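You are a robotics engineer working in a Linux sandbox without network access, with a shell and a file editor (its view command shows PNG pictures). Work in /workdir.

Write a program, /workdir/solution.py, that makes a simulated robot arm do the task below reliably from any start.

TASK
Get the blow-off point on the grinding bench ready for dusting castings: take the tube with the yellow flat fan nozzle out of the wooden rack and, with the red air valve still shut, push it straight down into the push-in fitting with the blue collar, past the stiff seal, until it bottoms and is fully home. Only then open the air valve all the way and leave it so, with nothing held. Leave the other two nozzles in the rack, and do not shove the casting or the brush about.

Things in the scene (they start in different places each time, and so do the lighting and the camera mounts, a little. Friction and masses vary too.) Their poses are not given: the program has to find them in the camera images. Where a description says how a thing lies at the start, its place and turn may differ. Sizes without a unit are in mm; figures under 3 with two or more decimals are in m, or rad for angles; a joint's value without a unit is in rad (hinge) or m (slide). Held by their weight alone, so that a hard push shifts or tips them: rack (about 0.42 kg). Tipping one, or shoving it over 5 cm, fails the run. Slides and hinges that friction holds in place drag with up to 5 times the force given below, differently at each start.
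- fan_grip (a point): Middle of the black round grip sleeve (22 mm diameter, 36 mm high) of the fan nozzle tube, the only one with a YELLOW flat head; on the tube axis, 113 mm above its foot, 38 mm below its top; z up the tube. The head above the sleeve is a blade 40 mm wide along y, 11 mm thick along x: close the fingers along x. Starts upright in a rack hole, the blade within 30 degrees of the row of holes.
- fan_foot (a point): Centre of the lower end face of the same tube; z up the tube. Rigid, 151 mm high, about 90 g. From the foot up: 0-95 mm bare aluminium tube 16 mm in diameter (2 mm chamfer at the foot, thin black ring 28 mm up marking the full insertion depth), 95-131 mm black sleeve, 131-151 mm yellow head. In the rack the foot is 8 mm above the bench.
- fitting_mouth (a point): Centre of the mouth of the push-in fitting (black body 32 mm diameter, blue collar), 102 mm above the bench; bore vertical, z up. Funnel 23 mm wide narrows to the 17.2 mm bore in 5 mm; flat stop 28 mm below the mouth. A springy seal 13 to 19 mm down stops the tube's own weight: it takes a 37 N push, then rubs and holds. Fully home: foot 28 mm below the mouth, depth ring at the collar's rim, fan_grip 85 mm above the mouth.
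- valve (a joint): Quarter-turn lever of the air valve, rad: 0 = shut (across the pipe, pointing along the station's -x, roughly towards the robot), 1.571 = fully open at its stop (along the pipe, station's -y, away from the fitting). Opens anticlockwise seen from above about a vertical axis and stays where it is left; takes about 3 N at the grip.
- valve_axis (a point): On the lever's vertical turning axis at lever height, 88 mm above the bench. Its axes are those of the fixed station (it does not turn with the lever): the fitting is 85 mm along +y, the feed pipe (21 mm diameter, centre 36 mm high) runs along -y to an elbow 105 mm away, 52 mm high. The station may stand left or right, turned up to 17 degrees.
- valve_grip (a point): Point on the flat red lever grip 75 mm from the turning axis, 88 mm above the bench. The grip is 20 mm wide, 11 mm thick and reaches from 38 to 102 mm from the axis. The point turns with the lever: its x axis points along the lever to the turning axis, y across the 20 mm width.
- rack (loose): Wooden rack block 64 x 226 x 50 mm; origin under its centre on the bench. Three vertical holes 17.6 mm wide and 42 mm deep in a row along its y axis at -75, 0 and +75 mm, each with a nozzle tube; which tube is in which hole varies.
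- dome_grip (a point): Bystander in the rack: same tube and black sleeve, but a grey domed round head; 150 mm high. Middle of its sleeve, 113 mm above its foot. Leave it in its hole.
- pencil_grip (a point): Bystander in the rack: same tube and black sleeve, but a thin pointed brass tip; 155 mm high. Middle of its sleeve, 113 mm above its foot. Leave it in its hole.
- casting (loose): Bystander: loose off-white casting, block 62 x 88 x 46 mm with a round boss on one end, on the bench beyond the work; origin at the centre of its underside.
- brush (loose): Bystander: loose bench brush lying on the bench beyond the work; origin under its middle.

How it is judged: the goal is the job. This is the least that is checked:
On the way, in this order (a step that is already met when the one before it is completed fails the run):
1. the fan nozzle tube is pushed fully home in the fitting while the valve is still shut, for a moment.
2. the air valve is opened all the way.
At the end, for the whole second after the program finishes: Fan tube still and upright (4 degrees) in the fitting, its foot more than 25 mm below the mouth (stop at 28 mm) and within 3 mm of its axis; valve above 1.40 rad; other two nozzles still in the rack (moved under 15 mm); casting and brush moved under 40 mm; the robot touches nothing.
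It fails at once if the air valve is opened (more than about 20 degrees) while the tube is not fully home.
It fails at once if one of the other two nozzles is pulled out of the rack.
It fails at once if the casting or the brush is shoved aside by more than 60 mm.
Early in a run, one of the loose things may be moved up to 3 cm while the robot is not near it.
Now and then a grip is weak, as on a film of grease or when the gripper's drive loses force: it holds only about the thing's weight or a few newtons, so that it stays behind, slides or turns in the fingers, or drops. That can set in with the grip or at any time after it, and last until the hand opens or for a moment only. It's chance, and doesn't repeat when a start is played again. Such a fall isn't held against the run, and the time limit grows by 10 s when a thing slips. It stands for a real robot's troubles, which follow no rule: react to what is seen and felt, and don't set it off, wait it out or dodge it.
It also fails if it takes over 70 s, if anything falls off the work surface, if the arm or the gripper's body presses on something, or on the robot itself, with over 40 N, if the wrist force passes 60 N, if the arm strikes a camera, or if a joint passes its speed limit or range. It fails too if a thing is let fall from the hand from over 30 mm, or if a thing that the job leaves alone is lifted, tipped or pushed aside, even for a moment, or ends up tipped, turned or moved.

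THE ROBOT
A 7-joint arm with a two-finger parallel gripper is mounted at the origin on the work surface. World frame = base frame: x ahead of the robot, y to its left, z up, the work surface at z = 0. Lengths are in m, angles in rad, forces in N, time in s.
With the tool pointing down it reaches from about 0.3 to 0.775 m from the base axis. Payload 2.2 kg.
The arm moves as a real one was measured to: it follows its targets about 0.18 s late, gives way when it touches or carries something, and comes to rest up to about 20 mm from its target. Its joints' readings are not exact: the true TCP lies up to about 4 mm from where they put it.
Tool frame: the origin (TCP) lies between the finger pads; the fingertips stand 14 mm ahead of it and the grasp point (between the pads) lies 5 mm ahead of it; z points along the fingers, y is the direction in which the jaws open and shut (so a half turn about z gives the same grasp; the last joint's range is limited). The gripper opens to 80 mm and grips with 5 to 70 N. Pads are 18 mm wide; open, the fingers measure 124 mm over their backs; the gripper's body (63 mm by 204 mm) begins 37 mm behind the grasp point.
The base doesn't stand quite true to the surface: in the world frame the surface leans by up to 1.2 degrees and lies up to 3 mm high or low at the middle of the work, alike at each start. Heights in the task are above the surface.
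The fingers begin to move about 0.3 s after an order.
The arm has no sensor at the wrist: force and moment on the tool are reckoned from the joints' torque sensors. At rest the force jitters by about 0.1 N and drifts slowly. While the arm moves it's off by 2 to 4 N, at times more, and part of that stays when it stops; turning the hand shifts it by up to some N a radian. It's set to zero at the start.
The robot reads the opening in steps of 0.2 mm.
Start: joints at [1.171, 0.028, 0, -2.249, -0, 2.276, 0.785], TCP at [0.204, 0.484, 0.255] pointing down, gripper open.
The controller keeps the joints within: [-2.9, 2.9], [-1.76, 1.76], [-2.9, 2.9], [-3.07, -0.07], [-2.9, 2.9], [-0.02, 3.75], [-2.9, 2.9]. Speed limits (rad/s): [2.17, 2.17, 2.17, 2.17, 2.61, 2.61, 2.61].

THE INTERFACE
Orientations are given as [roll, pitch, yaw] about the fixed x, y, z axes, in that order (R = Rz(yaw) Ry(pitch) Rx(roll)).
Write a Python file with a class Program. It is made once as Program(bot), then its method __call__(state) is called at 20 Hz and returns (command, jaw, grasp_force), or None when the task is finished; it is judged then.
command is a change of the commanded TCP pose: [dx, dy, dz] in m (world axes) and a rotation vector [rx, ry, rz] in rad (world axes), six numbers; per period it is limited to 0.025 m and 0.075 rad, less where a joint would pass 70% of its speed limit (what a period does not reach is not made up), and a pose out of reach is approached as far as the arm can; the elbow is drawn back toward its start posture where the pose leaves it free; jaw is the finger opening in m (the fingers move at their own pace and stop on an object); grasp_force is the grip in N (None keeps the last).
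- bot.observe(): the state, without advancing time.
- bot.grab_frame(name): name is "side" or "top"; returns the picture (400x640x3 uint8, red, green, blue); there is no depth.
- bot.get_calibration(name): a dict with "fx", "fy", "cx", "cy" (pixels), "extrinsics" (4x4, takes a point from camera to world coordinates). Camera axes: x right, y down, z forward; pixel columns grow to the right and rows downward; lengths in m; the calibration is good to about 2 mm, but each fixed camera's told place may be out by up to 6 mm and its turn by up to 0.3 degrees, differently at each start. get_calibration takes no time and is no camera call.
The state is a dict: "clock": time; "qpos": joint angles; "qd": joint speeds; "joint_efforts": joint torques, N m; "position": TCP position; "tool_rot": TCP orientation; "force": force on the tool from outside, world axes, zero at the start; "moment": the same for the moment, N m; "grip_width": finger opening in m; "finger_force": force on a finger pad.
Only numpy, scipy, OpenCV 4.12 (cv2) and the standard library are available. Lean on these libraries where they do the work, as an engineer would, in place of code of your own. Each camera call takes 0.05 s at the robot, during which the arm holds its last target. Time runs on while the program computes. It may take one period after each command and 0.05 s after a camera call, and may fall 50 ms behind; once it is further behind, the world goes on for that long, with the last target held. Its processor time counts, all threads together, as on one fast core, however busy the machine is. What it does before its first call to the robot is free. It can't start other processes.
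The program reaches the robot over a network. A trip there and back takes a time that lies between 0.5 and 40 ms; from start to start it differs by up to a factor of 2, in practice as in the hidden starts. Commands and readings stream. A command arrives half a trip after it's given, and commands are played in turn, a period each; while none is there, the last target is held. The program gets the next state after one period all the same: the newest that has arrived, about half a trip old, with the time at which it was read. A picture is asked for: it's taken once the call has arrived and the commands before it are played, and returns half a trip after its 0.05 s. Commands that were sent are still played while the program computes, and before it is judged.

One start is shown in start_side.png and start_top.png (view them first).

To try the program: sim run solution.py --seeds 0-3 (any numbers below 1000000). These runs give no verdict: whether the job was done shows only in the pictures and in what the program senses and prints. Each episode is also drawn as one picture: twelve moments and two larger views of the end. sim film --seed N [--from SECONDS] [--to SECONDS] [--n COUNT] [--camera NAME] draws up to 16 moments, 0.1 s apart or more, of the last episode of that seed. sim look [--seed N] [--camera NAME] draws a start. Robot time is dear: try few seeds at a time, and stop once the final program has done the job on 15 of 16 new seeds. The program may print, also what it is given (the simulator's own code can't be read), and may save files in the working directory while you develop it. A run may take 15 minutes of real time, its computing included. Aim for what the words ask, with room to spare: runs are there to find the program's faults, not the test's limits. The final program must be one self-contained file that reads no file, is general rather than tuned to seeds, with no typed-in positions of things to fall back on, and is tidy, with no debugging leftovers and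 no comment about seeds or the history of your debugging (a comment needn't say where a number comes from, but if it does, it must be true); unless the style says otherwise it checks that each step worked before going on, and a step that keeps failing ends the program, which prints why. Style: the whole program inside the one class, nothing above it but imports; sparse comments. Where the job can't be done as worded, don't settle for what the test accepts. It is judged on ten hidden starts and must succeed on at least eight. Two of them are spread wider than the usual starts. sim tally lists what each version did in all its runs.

View /workdir/start_side.png

View /workdir/start_top.png

```bash
cd /workdir; ls -la; sim --help; sim run --help; sim look --help; sim film --help; python3 -c "import cv2,scipy,numpy;print(cv2.__version__,scipy.__version__,numpy.__version__)"; nproc
```

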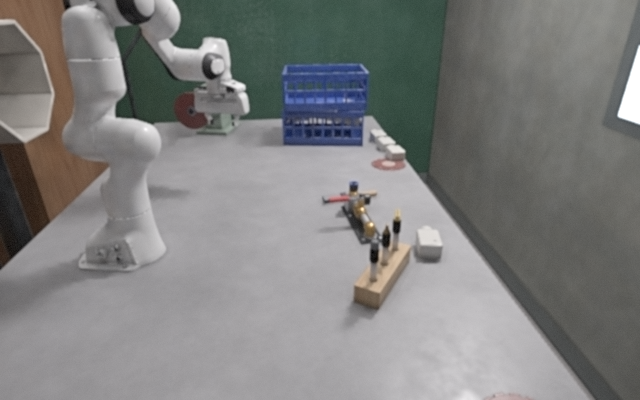

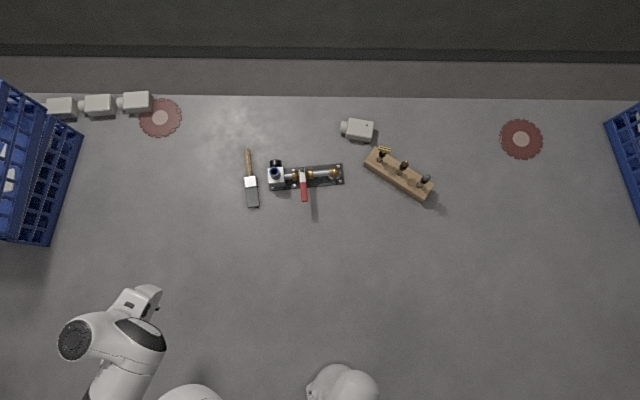

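```text
total 624
drwxr-xr-x  3 agent agent   4096 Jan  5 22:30 .
drwxr-xr-x 23 root  root    4096 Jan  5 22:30 ..
drwxr-xr-x  2 agent agent   4096 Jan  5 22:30 pics
-rw-r--r--  1 agent agent 298604 Jan  1  1970 start_side.png
-rw-r--r--  1 agent agent 324788 Jan  1  1970 start_top.png
usage: sim [-h] {run,look,film,tally} ...

positional arguments:
  {run,look,film,tally}

options:
  -h, --help            show this help message and exit
usage: sim run [-h] [--seeds SEEDS] [--film] program

positional arguments:
  program

options:
  -h, --help     show this help message and exit
  --seeds SEEDS
  --film
usage: sim look [-h] [--seed SEED] [--camera CAMERA]

options:
  -h, --help       show this help message and exit
  --seed SEED
  --camera CAMERA
usage: sim film [-h] [--seed SEED] [--from START] [--to STOP] [--n N]
                [--camera CAMERA]

options:
  -h, --help       show this help message and exit
  --seed SEED
  --from START
  --to STOP
  --n N
  --camera CAMERA
4.12.0 1.16.1 2.3.5
4
```

```bash
cd /workdir; mkdir -p data; cat > grab.py <<'E'
import numpy as np, pickle, time, os
class Program:
    def __init__(s,bot):
        s.bot=bot
    def __call__(s,st):
        b=s.bot
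        d={'cal':{n:b.get_calibration(n) for n in('top','side')},'st':st}
        d['im']={n:[b.grab_frame(n) for i in range(4)] for n in('top','side')}
        k=len([f for f in os.listdir('data') if f.startswith('g')])
        pickle.dump(d,open('data/g%d_%d.pkl'%(k,int(d['im']['top'][0].sum())),'wb'))
        print(k,d['im']['top'][0].sum(),d['cal'],st)
        return None
E
sim run grab.py --seeds 0-1; sim look --seed 2; ls pics data; sim tally
```

```text
seed 0: ran (1.77 s)
  peaks (forces smoothed over 0.04 s; joint_speed as a share of its limit): {'wrist_N': 0.04, 'joint_speed': 0.0}
  printed:
    0 81202974 {'top': {'fx': 385.757891916241, 'fy': 385.757891916241, 'cx': 319.2986784818401, 'cy': 200.6037691976949, 'extrinsics': array([[-0.02536781, -0.97707128,  0.21139581,  0.31151705],
           [-0.9995704 ,  0.02789669,  0.00898856,  0.0203247 ],
           [-0.01467971, -0.21107697, -0.97735921,  1.21395653],
           [ 0.        ,  0.        ,  0.        ,  1.        ]])}, 'side': {'fx': 414.4128808962503, 'fy': 414.4128808962503, 'cx': 322.5967253302098, 'cy': 203.73499192696198, 'extrinsics': array([[ 0.99532761, -0.03162387,  0.09122979,  0.44586773],
           [-0.09612897, -0.41325112,  0.90552898, -1.05514721],
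           [ 0.00906448, -0.91006783, -0.41436022,  0.59548153],
           [ 0.        ,  0.        ,  0.        ,  1.        ]])}} {'clock': 0.0, 'qpos': array([ 1.17089792e+00,  3.23503096e-02,  1.04196015e-04, -2.24932945e+00,
           -1.88873718e-07,  2.27660957e+00,  7.85404014e-01]), 'qd': array([-0.0024207 , -0.0010978 , -0.0021332 , -0.00025771,  0.00125452,
            0.00349841,  0.00033313]), 'joint_efforts': array([-9.13742651e-02, -3.02417158e+01, -5.67728042e-02,  2.13366100e+01,
            4.71470097e-01,  2.42481024e+00,  2.93129607e-02]), 'position': array([0.20413295, 0.48309756, 0.25207868]), 'tool_rot': array([-3.14158946,  0.00507019,  1.1709952 ]), 'force': array([0., 0., 0.]), 'moment': array([-0.00243106, -0.0015725 , -0.00365671]), 'finger_force': 0.0, 'grip_width': 0.08058499999999999}
seed 1: ran (1.77 s)
  peaks (forces smoothed over 0.04 s; joint_speed as a share of its limit): {'wrist_N': 0.04, 'joint_speed': 0.0}
  printed:
    1 86492483 {'top': {'fx': 385.757891916241, 'fy': 385.757891916241, 'cx': 319.2986784818401, 'cy': 200.6037691976949, 'extrinsics': array([[-0.03987552, -0.97487475,  0.21915559,  0.29397862],
           [-0.99896055,  0.04374288,  0.01282083,  0.03063568],
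           [-0.0220852 , -0.21841656, -0.97560568,  1.2351184 ],
           [ 0.        ,  0.        ,  0.        ,  1.        ]])}, 'side': {'fx': 414.4128808962503, 'fy': 414.4128808962503, 'cx': 322.5967253302098, 'cy': 203.73499192696198, 'extrinsics': array([[ 0.99354548, -0.06965635,  0.08952863,  0.44541215],
           [-0.11066983, -0.42204592,  0.89979411, -1.04099804],
           [-0.02489119, -0.90389448, -0.42703067,  0.61007562],
           [ 0.        ,  0.        ,  0.        ,  1.        ]])}} {'clock': 0.0, 'qpos': array([ 1.17090048e+00,  3.23526515e-02,  1.00632284e-04, -2.24933199e+00,
            5.32995157e-07,  2.27661633e+00,  7.85398964e-01]), 'qd': array([-0.00207497, -0.00021979,  0.00237742,  0.00178757,  0.00155129,
            0.00170384,  0.00101046]), 'joint_efforts': array([-9.08170571e-02, -3.02375697e+01, -5.47795956e-02,  2.13415456e+01,
            4.75163441e-01,  2.42640266e+00,  2.92480431e-02]), 'position': array([0.20413346, 0.48309757, 0.25207694]), 'tool_rot': array([-3.141589  ,  0.00506831,  1.17099877]), 'force': array([0., 0., 0.]), 'moment': array([ 0.00360847, -0.00825602,  0.00244263]), 'finger_force': 0.0, 'grip_width': 0.08058499999999999}
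2 run
picture: /workdir/pics/look_1.png
data:
g0_81202974.pkl
g1_86492483.pkl

pics:
look_1.png
version 1, grab.py: 2 runs, on seeds 0-1; peak wrist force 0 N, highest fall 0 mm, largest shift of a thing to be left alone 0 mm
The program as it stands hasn't run.
```

View /workdir/pics/look_1.png

```bash
cd /workdir; python3 -c "
import cv2,pickle,glob,numpy as np
print(cv2.imread('pics/look_1.png').shape)
rows=[]
for f in sorted(glob.glob('data/g*')):
    d=pickle.load(open(f,'rb'))
    r=[]
    for n,(x,y) in (('top',(200,100)),('side',(260,150))):
        a=np.array(d['im'][n]).astype(float); print(a.std(0).mean())
        m=a.mean(0)[y:y+170,x:x+250,::-1].astype(np.uint8)
        r.append(cv2.resize(m,None,fx=4,fy=4,interpolation=cv2.INTER_CUBIC))
    rows.append(np.hstack(r))
cv2.imwrite('z.png',np.vstack(rows))
"
```

View /workdir/z.png

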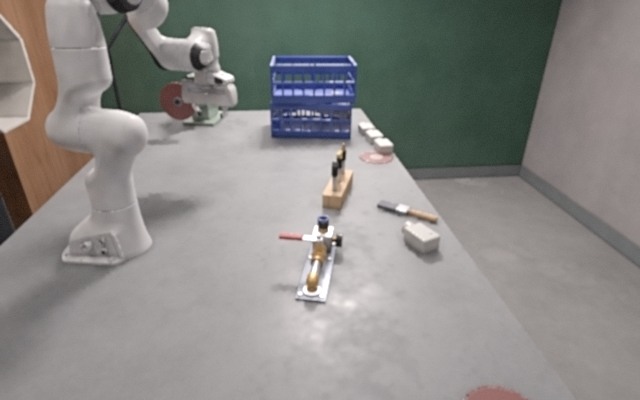

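```text
(400, 640, 3)
1.5738087419399354
1.085427633567382
1.497038079571643
0.9766812036393648
```

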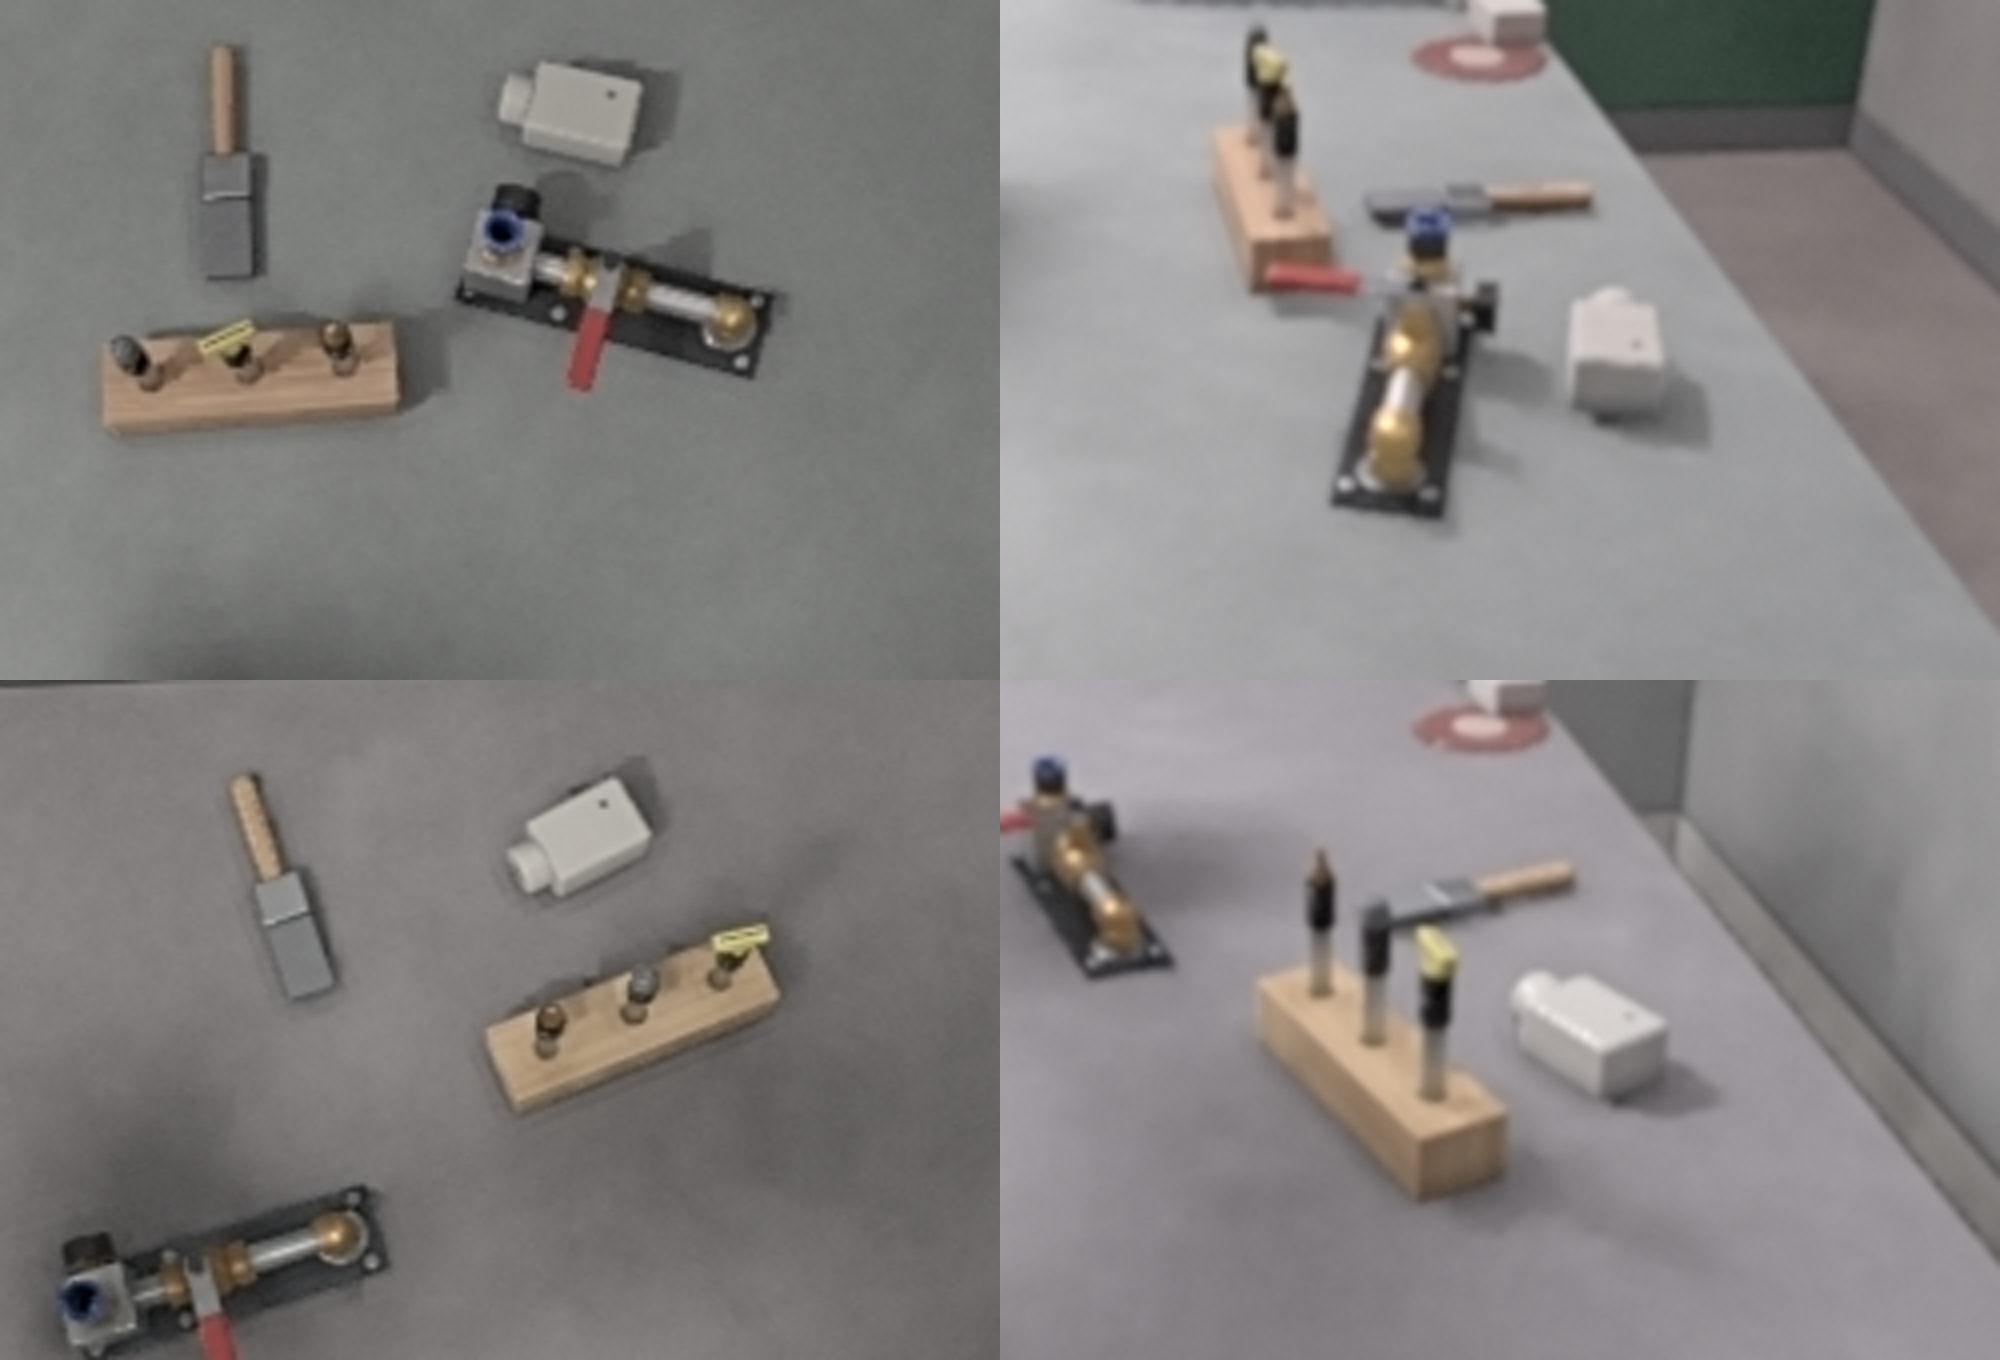

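```bash
cd /workdir; mkdir -p looks; for s in $(seq 2 25); do p=$(sim look --seed $s --camera top | awk '{print $2}'); cp $p looks/top_$s.png; done; python3 -c "
import cv2,numpy as np
ims=[cv2.resize(cv2.imread('looks/top_%d.png'%s)[80:280,170:490],None,fx=1.5,fy=1.5,interpolation=cv2.INTER_CUBIC) for s in range(2,26)]
cv2.imwrite('z.png',np.vstack([np.hstack(ims[i:i+4]) for i in range(0,24,4)]))
"; sim tally
```

View /workdir/z.png

```text
version 1, grab.py: 2 runs, on seeds 0-1; peak wrist force 0 N, highest fall 0 mm, largest shift of a thing to be left alone 0 mm
The program as it stands hasn't run.
```

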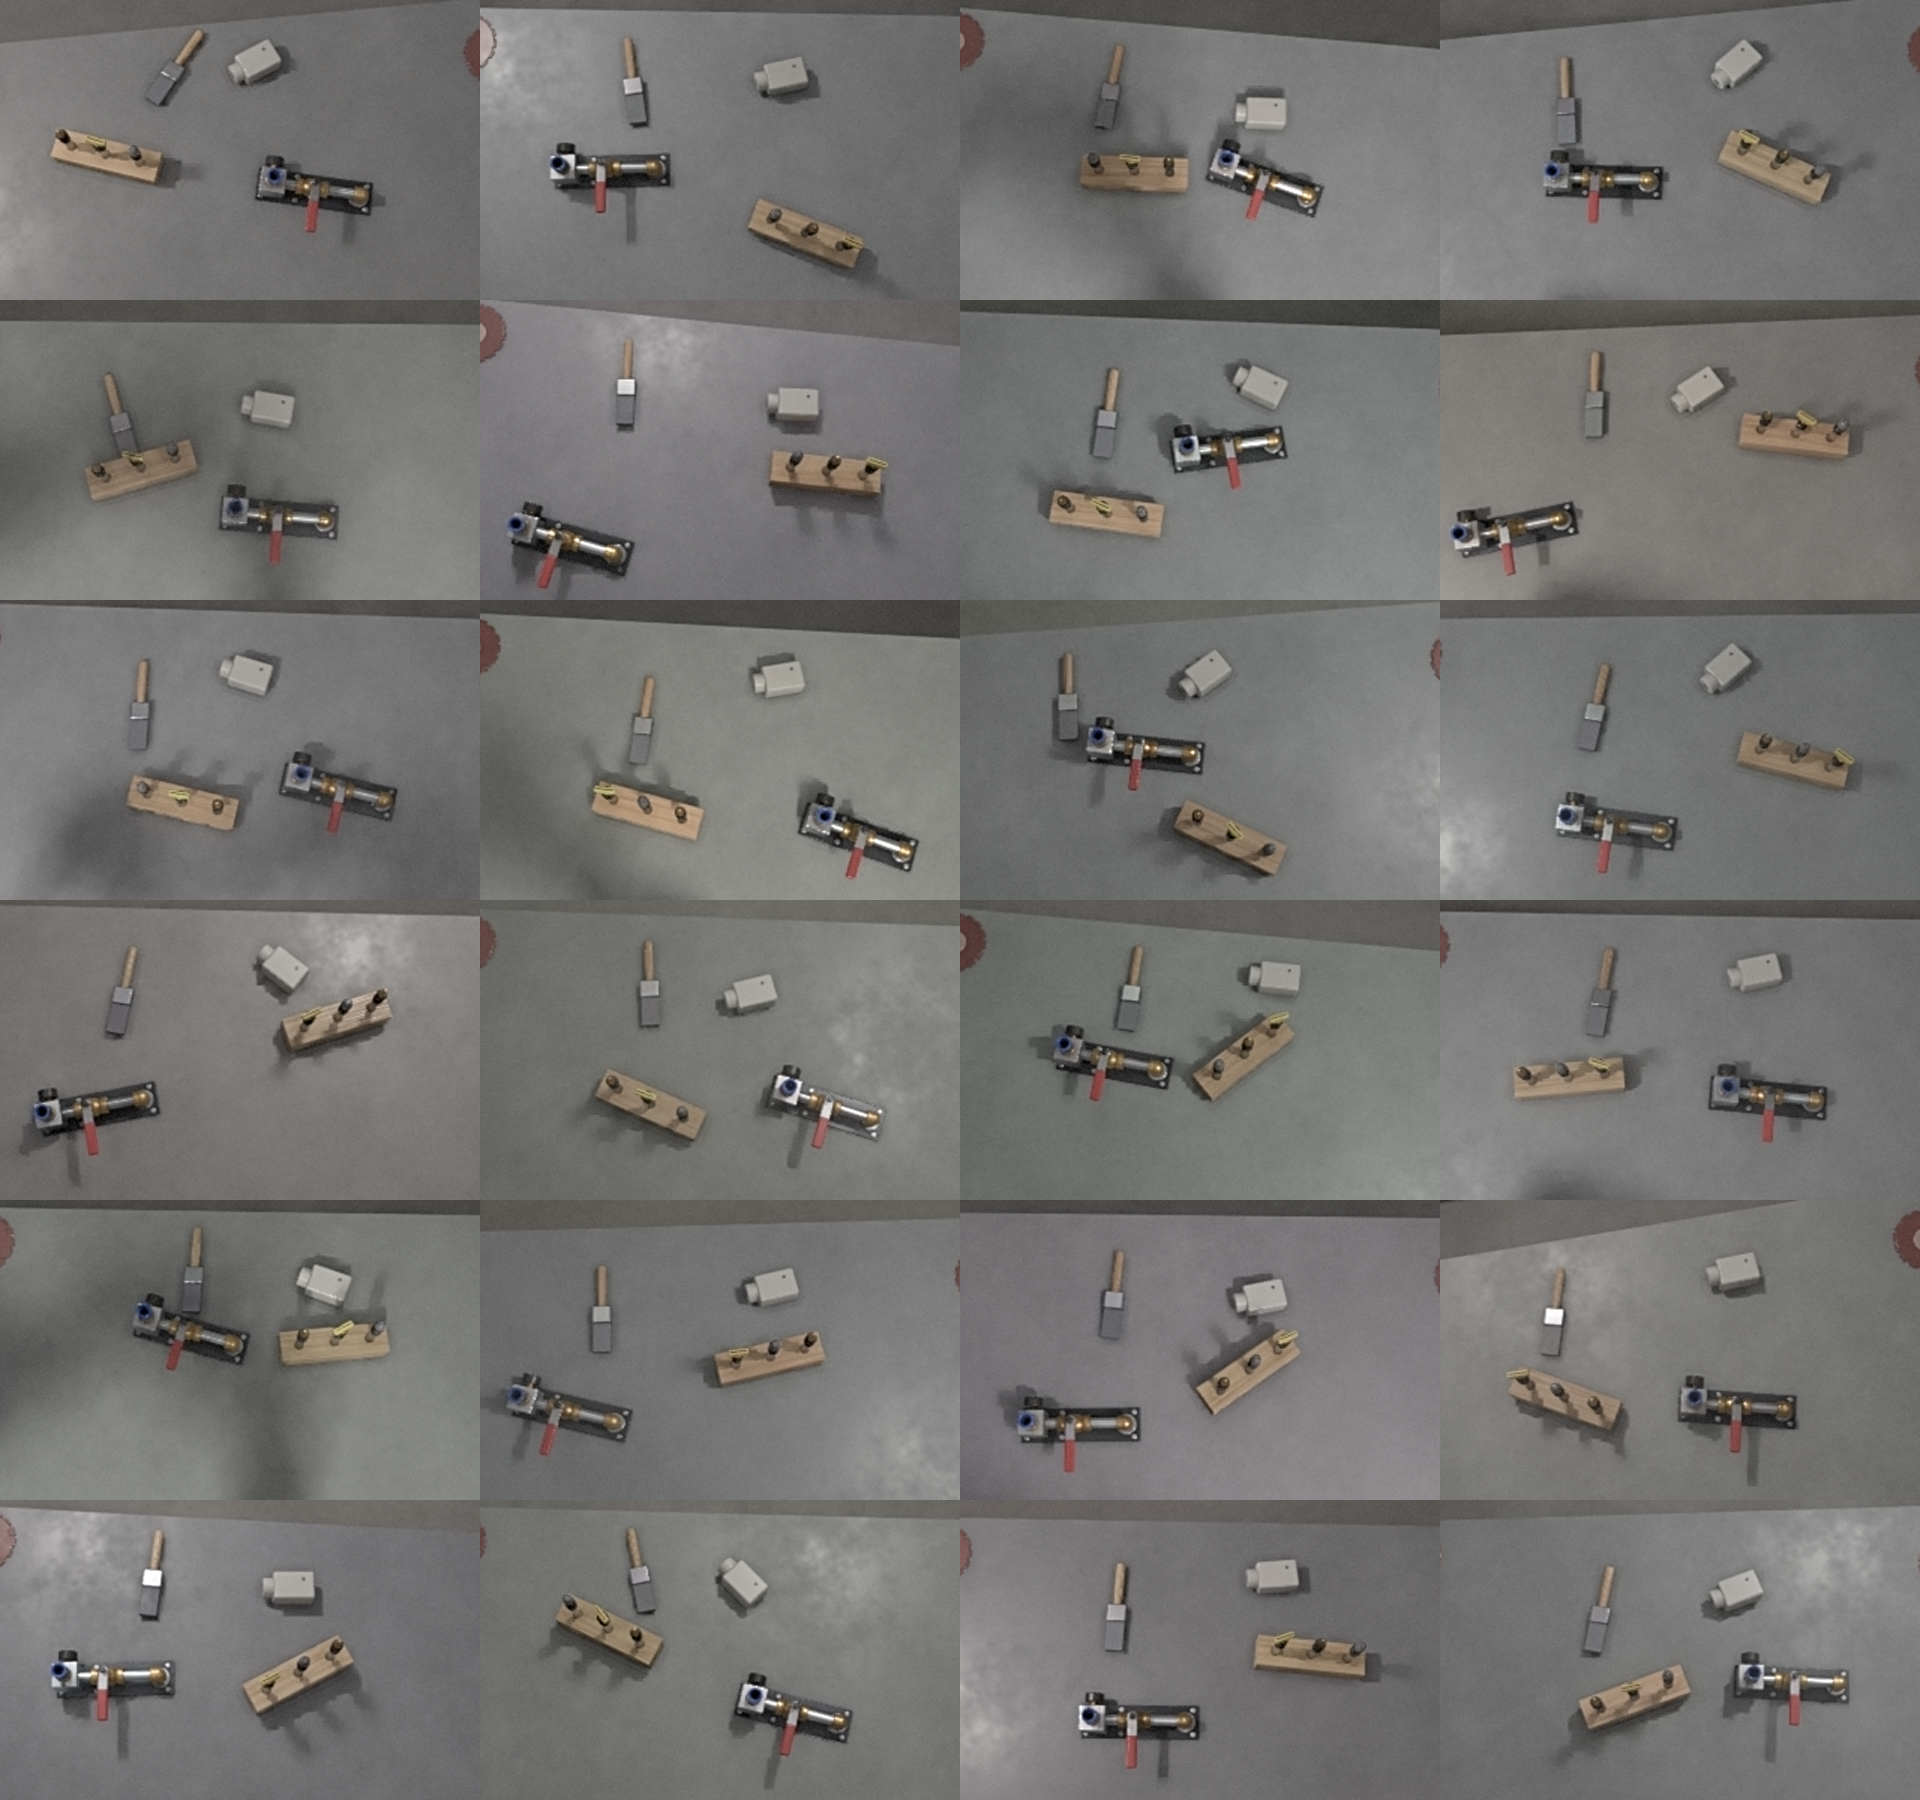

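```bash
cd /workdir; cat > t1.py <<'E'
import cv2,numpy as np
rows=[]
for s in range(2,26):
    im=cv2.imread('looks/top_%d.png'%s)[:,:,::-1].astype(np.float32)
    c=im[110:290,160:500]
    med=np.median(c.reshape(-1,3),0); c=c*(120/med)
    R,G,B=c.transpose(2,0,1)
    Y=(G-B)-1.5*np.abs(R-G); Bl=B-np.maximum(R,G); Rd=(R-G)-1.0*np.abs(G-B)
    t=[];o=[]
    for S in(Y,Bl,Rd):
        g=cv2.GaussianBlur(S,(0,0),1.5); y,x=np.unravel_index(g.argmax(),g.shape)
        g2=g.copy(); g2[max(0,y-22):y+22,max(0,x-14):x+14]=0
        o+=[S.max(),g.max(),g2.max()]
        P=lambda a:cv2.resize(cv2.getRectSubPix(np.clip(a,0,255).astype(np.uint8),(24,24),(x+.5,y+.5)),None,fx=6,fy=6,interpolation=cv2.INTER_NEAREST)
        if S is not Rd: t+=[P(c[:,:,::-1]),P(np.dstack([S*3]*3))]
    print(s,med,np.round(o))
    rows.append(np.hstack(t))
cv2.imwrite('z.png',np.vstack([np.hstack(rows[i:i+3]) for i in range(0,24,3)]))
E
python3 t1.py
```

View /workdir/z.png

```text
2 [114. 112. 111.] [24. 19.  3. 31. 27.  5. 74. 66. 28.]
3 [115. 115. 115.] [13.  9.  3. 22. 17.  2. 69. 61. 12.]
4 [124. 125. 123.] [32. 10.  4. 33. 28.  1. 78. 69. 28.]
5 [119. 119. 118.] [23. 19.  3. 32. 28.  4. 78. 69. 28.]
6 [119. 118. 115.] [27. 11.  2. 19. 15.  4. 57. 50. 28.]
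7 [119. 117. 118.] [32. 22. 12. 31. 26.  3. 75. 67. 28.]
8 [121. 123. 122.] [27. 20.  1. 24. 20.  4. 77. 68. 32.]
9 [123. 120. 115.] [26. 12.  4. 30. 25.  4. 62. 55. 33.]
10 [116. 115. 115.] [44. 36.  3. 29. 24.  5. 59. 52. 29.]
11 [129. 130. 124.] [30. 24.  1. 35. 31.  5. 69. 61. 29.]
12 [112. 113. 111.] [27. 21.  0. 29. 25.  2. 65. 58. 31.]
13 [113. 115. 113.] [17. 14.  0. 25. 20.  6. 72. 65. 29.]
14 [120. 117. 115.] [18. 14.  3. 31. 26.  6. 72. 65. 27.]
15 [117. 118. 113.] [24. 17.  0. 32. 26.  6. 62. 55. 28.]
16 [116. 119. 114.] [23. 17.  0. 34. 29.  5. 74. 66. 30.]
17 [119. 119. 118.] [19. 14.  0. 26. 22.  4. 71. 64. 30.]
18 [119. 120. 116.] [30. 25.  0. 31. 26.  6. 58. 51. 32.]
19 [115. 116. 114.] [ 7.  5.  0. 27. 23.  4. 62. 55. 33.]
20 [125. 122. 124.] [30. 24.  7. 32. 27.  3. 69. 62. 26.]
21 [120. 119. 116.] [14.  5.  0. 20. 17.  6. 62. 56. 28.]
22 [114. 113. 115.] [37. 18.  9. 33. 27.  2. 75. 67. 28.]
23 [116. 116. 113.] [19. 14.  1. 30. 23.  5. 66. 60. 30.]
24 [113. 111. 111.] [27. 21.  4. 27. 22.  4. 72. 64. 31.]
25 [115. 116. 115.] [22.  3.  0. 20. 16.  2. 71. 63. 29.]
```

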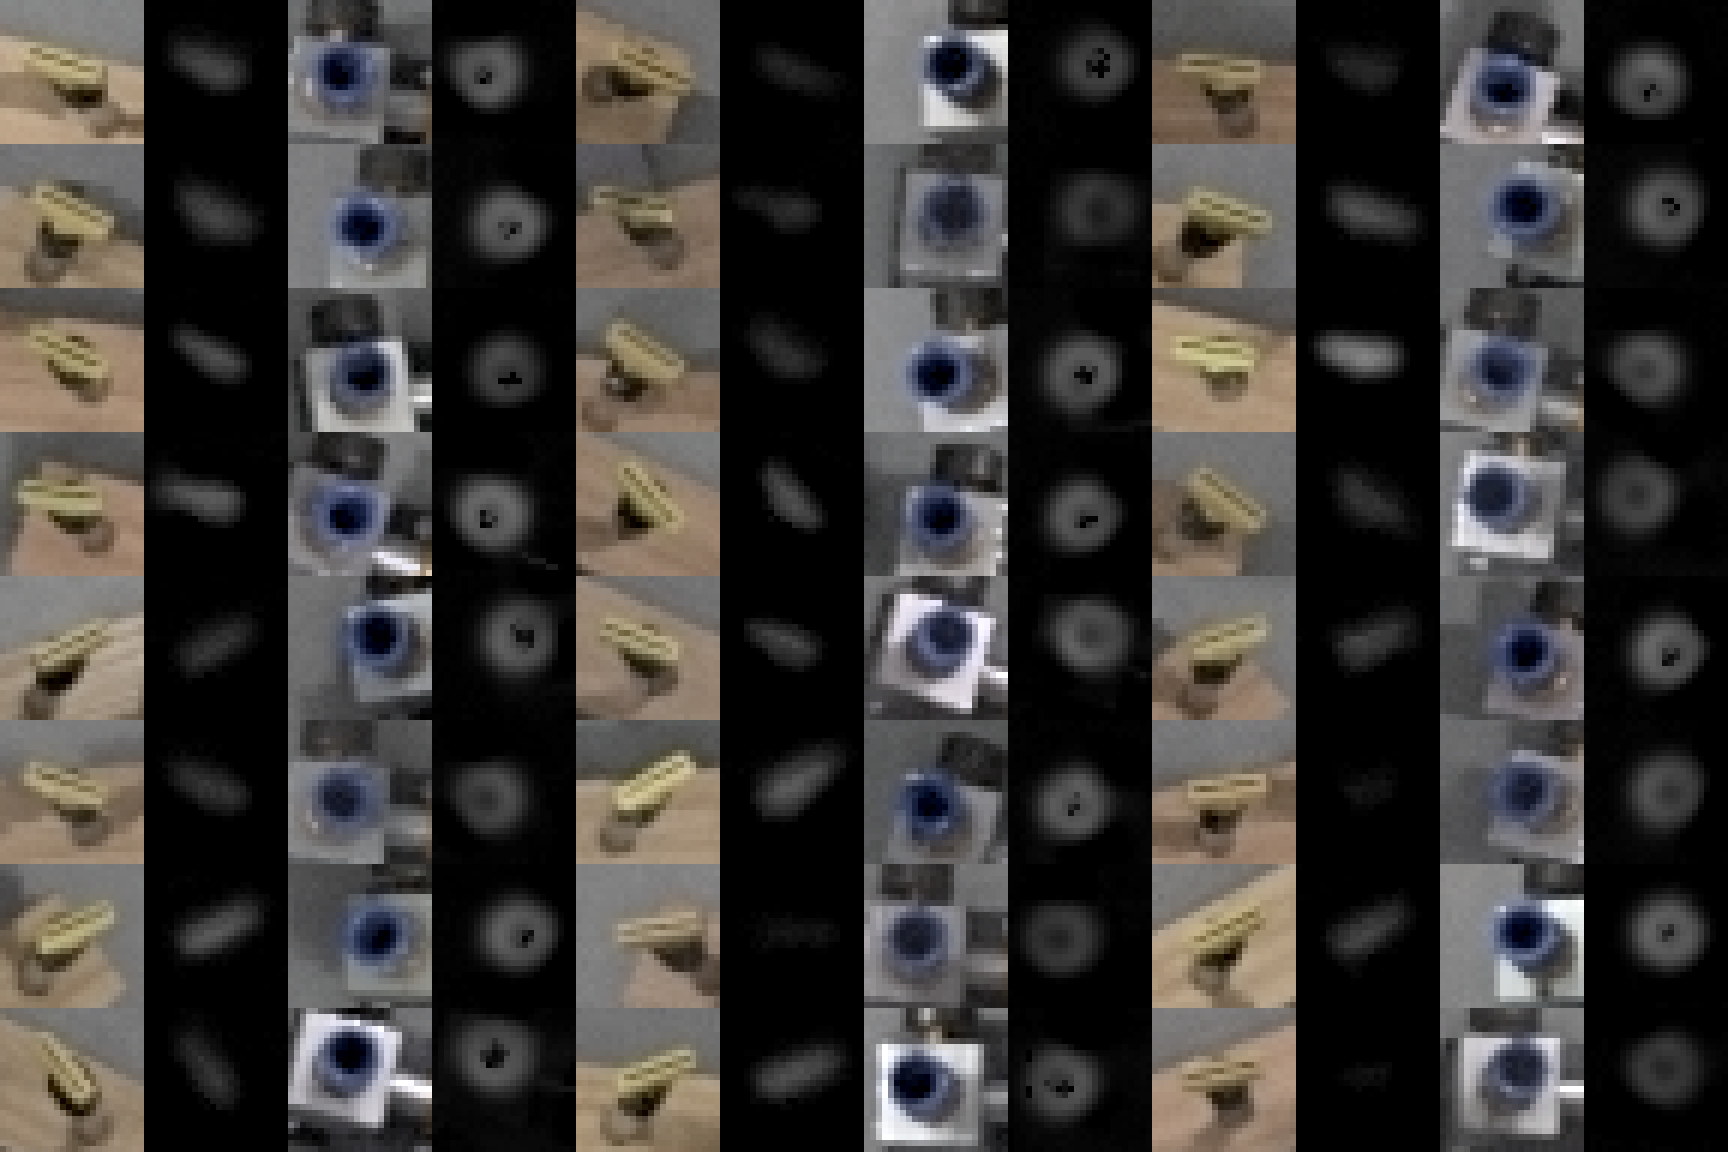

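```bash
cd /workdir; cat > t2.py <<'E'
import cv2,numpy as np,pickle,glob,time
from scipy import ndimage,optimize
cal=pickle.load(open(sorted(glob.glob('data/g0*'))[0],'rb'))['cal']['top']
T=cal['extrinsics']
def proj(P):
    c=(P-T[:3,3])@T[:3,:3]; return np.stack([cal['fx']*c[...,0]/c[...,2]+cal['cx'],cal['fy']*c[...,1]/c[...,2]+cal['cy']],-1)
def back(uv,z):
    d=T[:3,:3]@[(uv[0]-cal['cx'])/cal['fx'],(uv[1]-cal['cy'])/cal['fy'],1]; return T[:3,3]+d*(z-T[2,3])/d[2]
def samp(I,p,a,b):
    c,s=np.cos(p[2]),np.sin(p[2])
    uv=proj(np.stack([p[0]+c*a-s*b,p[1]+s*a+c*b,0*a+.159],-1)).astype(np.float32)
    return ndimage.map_coordinates(I,[uv[...,1],uv[...,0]],order=1)
a,b=np.meshgrid(np.arange(-19,19.1,1)*1e-3,np.arange(-4,4.1,1)*1e-3)
tm=-np.exp(-.5*(b/.0015)**2)/(1+np.exp((abs(a)-.017)/.0008)); tm-=tm.mean(); tm/=np.linalg.norm(tm)
rows=[];acc=[]
for s in range(2,26):
    im=cv2.imread('looks/top_%d.png'%s)[:,:,::-1].astype(np.float32)
    im*=120/np.median(im[110:290,160:500].reshape(-1,3),0)
    R,G,B=im.transpose(2,0,1); L=im@np.float32([.3,.59,.11])
    Y=cv2.GaussianBlur((G-B)-abs(R-G),(0,0),1.5); m=np.zeros_like(Y); m[110:290,160:500]=1; Y*=m
    y,x=np.unravel_index(Y.argmax(),Y.shape); Y2=Y.copy(); Y2[y-12:y+12,x-12:x+12]=0
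    p0=back((x,y),.159)
    def cost(p):
        v=samp(L,p,a,b); v=v-v.mean(); return -(v*tm).sum()/np.linalg.norm(v)
    best=min(([p0[0]+dx,p0[1]+dy,t] for dx in np.arange(-6,7,1.5)*1e-3 for dy in np.arange(-6,7,1.5)*1e-3 for t in np.arange(0,3.14,.13)),key=cost)
    r=optimize.minimize(cost,best,method='Nelder-Mead',options=dict(initial_simplex=np.vstack([best,best+np.diag([.001,.001,.05])]),xatol=1e-4,fatol=1e-3))
    print(s,Y.max().round(),Y2.max().round(),round(r.fun,2),np.round((r.x[:2]-p0[:2])*1e3,1),round(r.x[2],2))
    A,Bb=np.meshgrid(np.arange(-30,30.1,.25)*1e-3,np.arange(-20,20.1,.25)*1e-3)
    v=np.dstack([samp(im[:,:,k],r.x,A,Bb) for k in(2,1,0)]); acc.append(v.copy())
    v=np.ascontiguousarray(v.clip(0,255).astype(np.uint8)); cv2.rectangle(v,(40,58),(200,102),(255,0,0)); rows.append(v)
cv2.imwrite('z.png',np.vstack([np.hstack(rows[i:i+6]) for i in range(0,24,6)]))
m=np.mean(acc,0)[:,:,1]; print(m[80,::4].round(),m[::4,120].round())
E
python3 t2.py
cat > arm.py <<'E'
import numpy as np,pickle
class Program:
    def __init__(s,bot):
        s.log=[]; s.g=s.run()
    def mv(s,d,T,w):
        n=int(T*20); u=np.linspace(0,1,n+1); u=u**3*(10-15*u+6*u*u)
        for k in np.diff(u): yield np.array(d)*k
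        for k in range(int(w*20)): yield np.zeros(6)
    def run(s):
        yield from s.mv([.35,-.40,0,0,0,-1.17],2,1)
        for ax in range(3):
            for sg in(1,-1):
                d=np.zeros(6); d[ax]=sg*.001
                for k in range(24): yield d
                for k in range(8): yield d*0
        yield from s.mv([0,0,0,0,0,1.57],2,1)
    def __call__(s,st):
        c=next(s.g,None)
        if c is None:
            pickle.dump(s.log,open('data/arm.pkl','wb')); return None
        s.log.append((st,c)); return c,.08 if len(s.log)<60 else .02,20
E
sim run arm.py --seeds 0; python3 -c "import matplotlib;print(1)"
```

View /workdir/z.png

```text
2 26.0 10.0 -0.77 [4.2 3.8] 1.23
3 17.0 10.0 -0.74 [ 0.6 -3.5] 1.14
4 17.0 14.0 -0.57 [4.5 3. ] 1.42
5 26.0 13.0 -0.6 [ 5.3 -1.8] 1.06
6 16.0 10.0 -0.54 [6.  8.4] 1.34
7 26.0 20.0 -0.7 [ 1.  -4.8] 1.2
8 27.0 11.0 -0.82 [2.6 1. ] 1.12
9 20.0 12.0 -0.49 [ 4.2 -4.2] 0.92
10 40.0 9.0 -0.6 [3.7 4.3] 1.37
11 29.0 8.0 -0.62 [ 2.5 -8.4] 1.54
12 26.0 5.0 -0.79 [2.9 1. ] 0.71
13 20.0 7.0 -0.77 [ 2.7 -4.2] 0.85
14 19.0 12.0 -0.64 [1.6 0.1] 1.99
15 22.0 3.0 -0.66 [1.6 3.1] 1.18
16 23.0 7.0 -0.62 [ 5.4 -3.4] 1.87
17 20.0 6.0 -0.69 [3.1 0.9] 1.22
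18 31.0 7.0 -0.49 [ 4.2 -4.1] 2.05
19 13.0 7.0 -0.63 [1.3 0.5] 1.68
20 30.0 12.0 -0.53 [ 4.5 -3.5] 1.96
21 11.0 6.0 -0.55 [2.4 0.4] 1.7
22 26.0 19.0 -0.75 [ 3.3 -3.7] 2.01
23 21.0 8.0 -0.61 [6.1 4.4] 0.67
24 27.0 11.0 -0.68 [ 3.7 -5.3] 1.87
25 12.0 10.0 -0.74 [0.2 3.2] 1.76
[120. 119. 118. 117. 117. 116. 116. 117. 121. 127. 134. 140. 143. 140.
 135. 130. 126. 122. 120. 121. 123. 124. 126. 126. 126. 124. 122. 120.
 120. 121. 122. 121. 121. 121. 121. 121. 121. 120. 119. 121. 121. 119.
 119. 121. 123. 130. 138. 143. 144. 140. 136. 131. 127. 124. 123. 123.
 123. 123. 123. 123. 123.] [108. 108. 108. 109. 110. 111. 113. 115. 115. 115. 115. 115. 114. 115.
 120. 130. 140. 144. 138. 127. 122. 127. 140. 149. 151. 144. 134. 122.
 111. 102.  92.  85.  81.  81.  85.  89.  93.  97. 101. 105. 108.]
seed 0: ran (16.91 s)
  peaks (forces smoothed over 0.04 s; joint_speed as a share of its limit): {'wrist_N': 1.24, 'joint_speed': 0.55}
seed 0 drawn, picture: /workdir/pics/film_3_0.png
1 run
Traceback (most recent call last):
  File "<string>", line 1, in <module>
    import matplotlib;print(1)
    ^^^^^^^^^^^^^^^^^
ModuleNotFoundError: No module named 'matplotlib'
```

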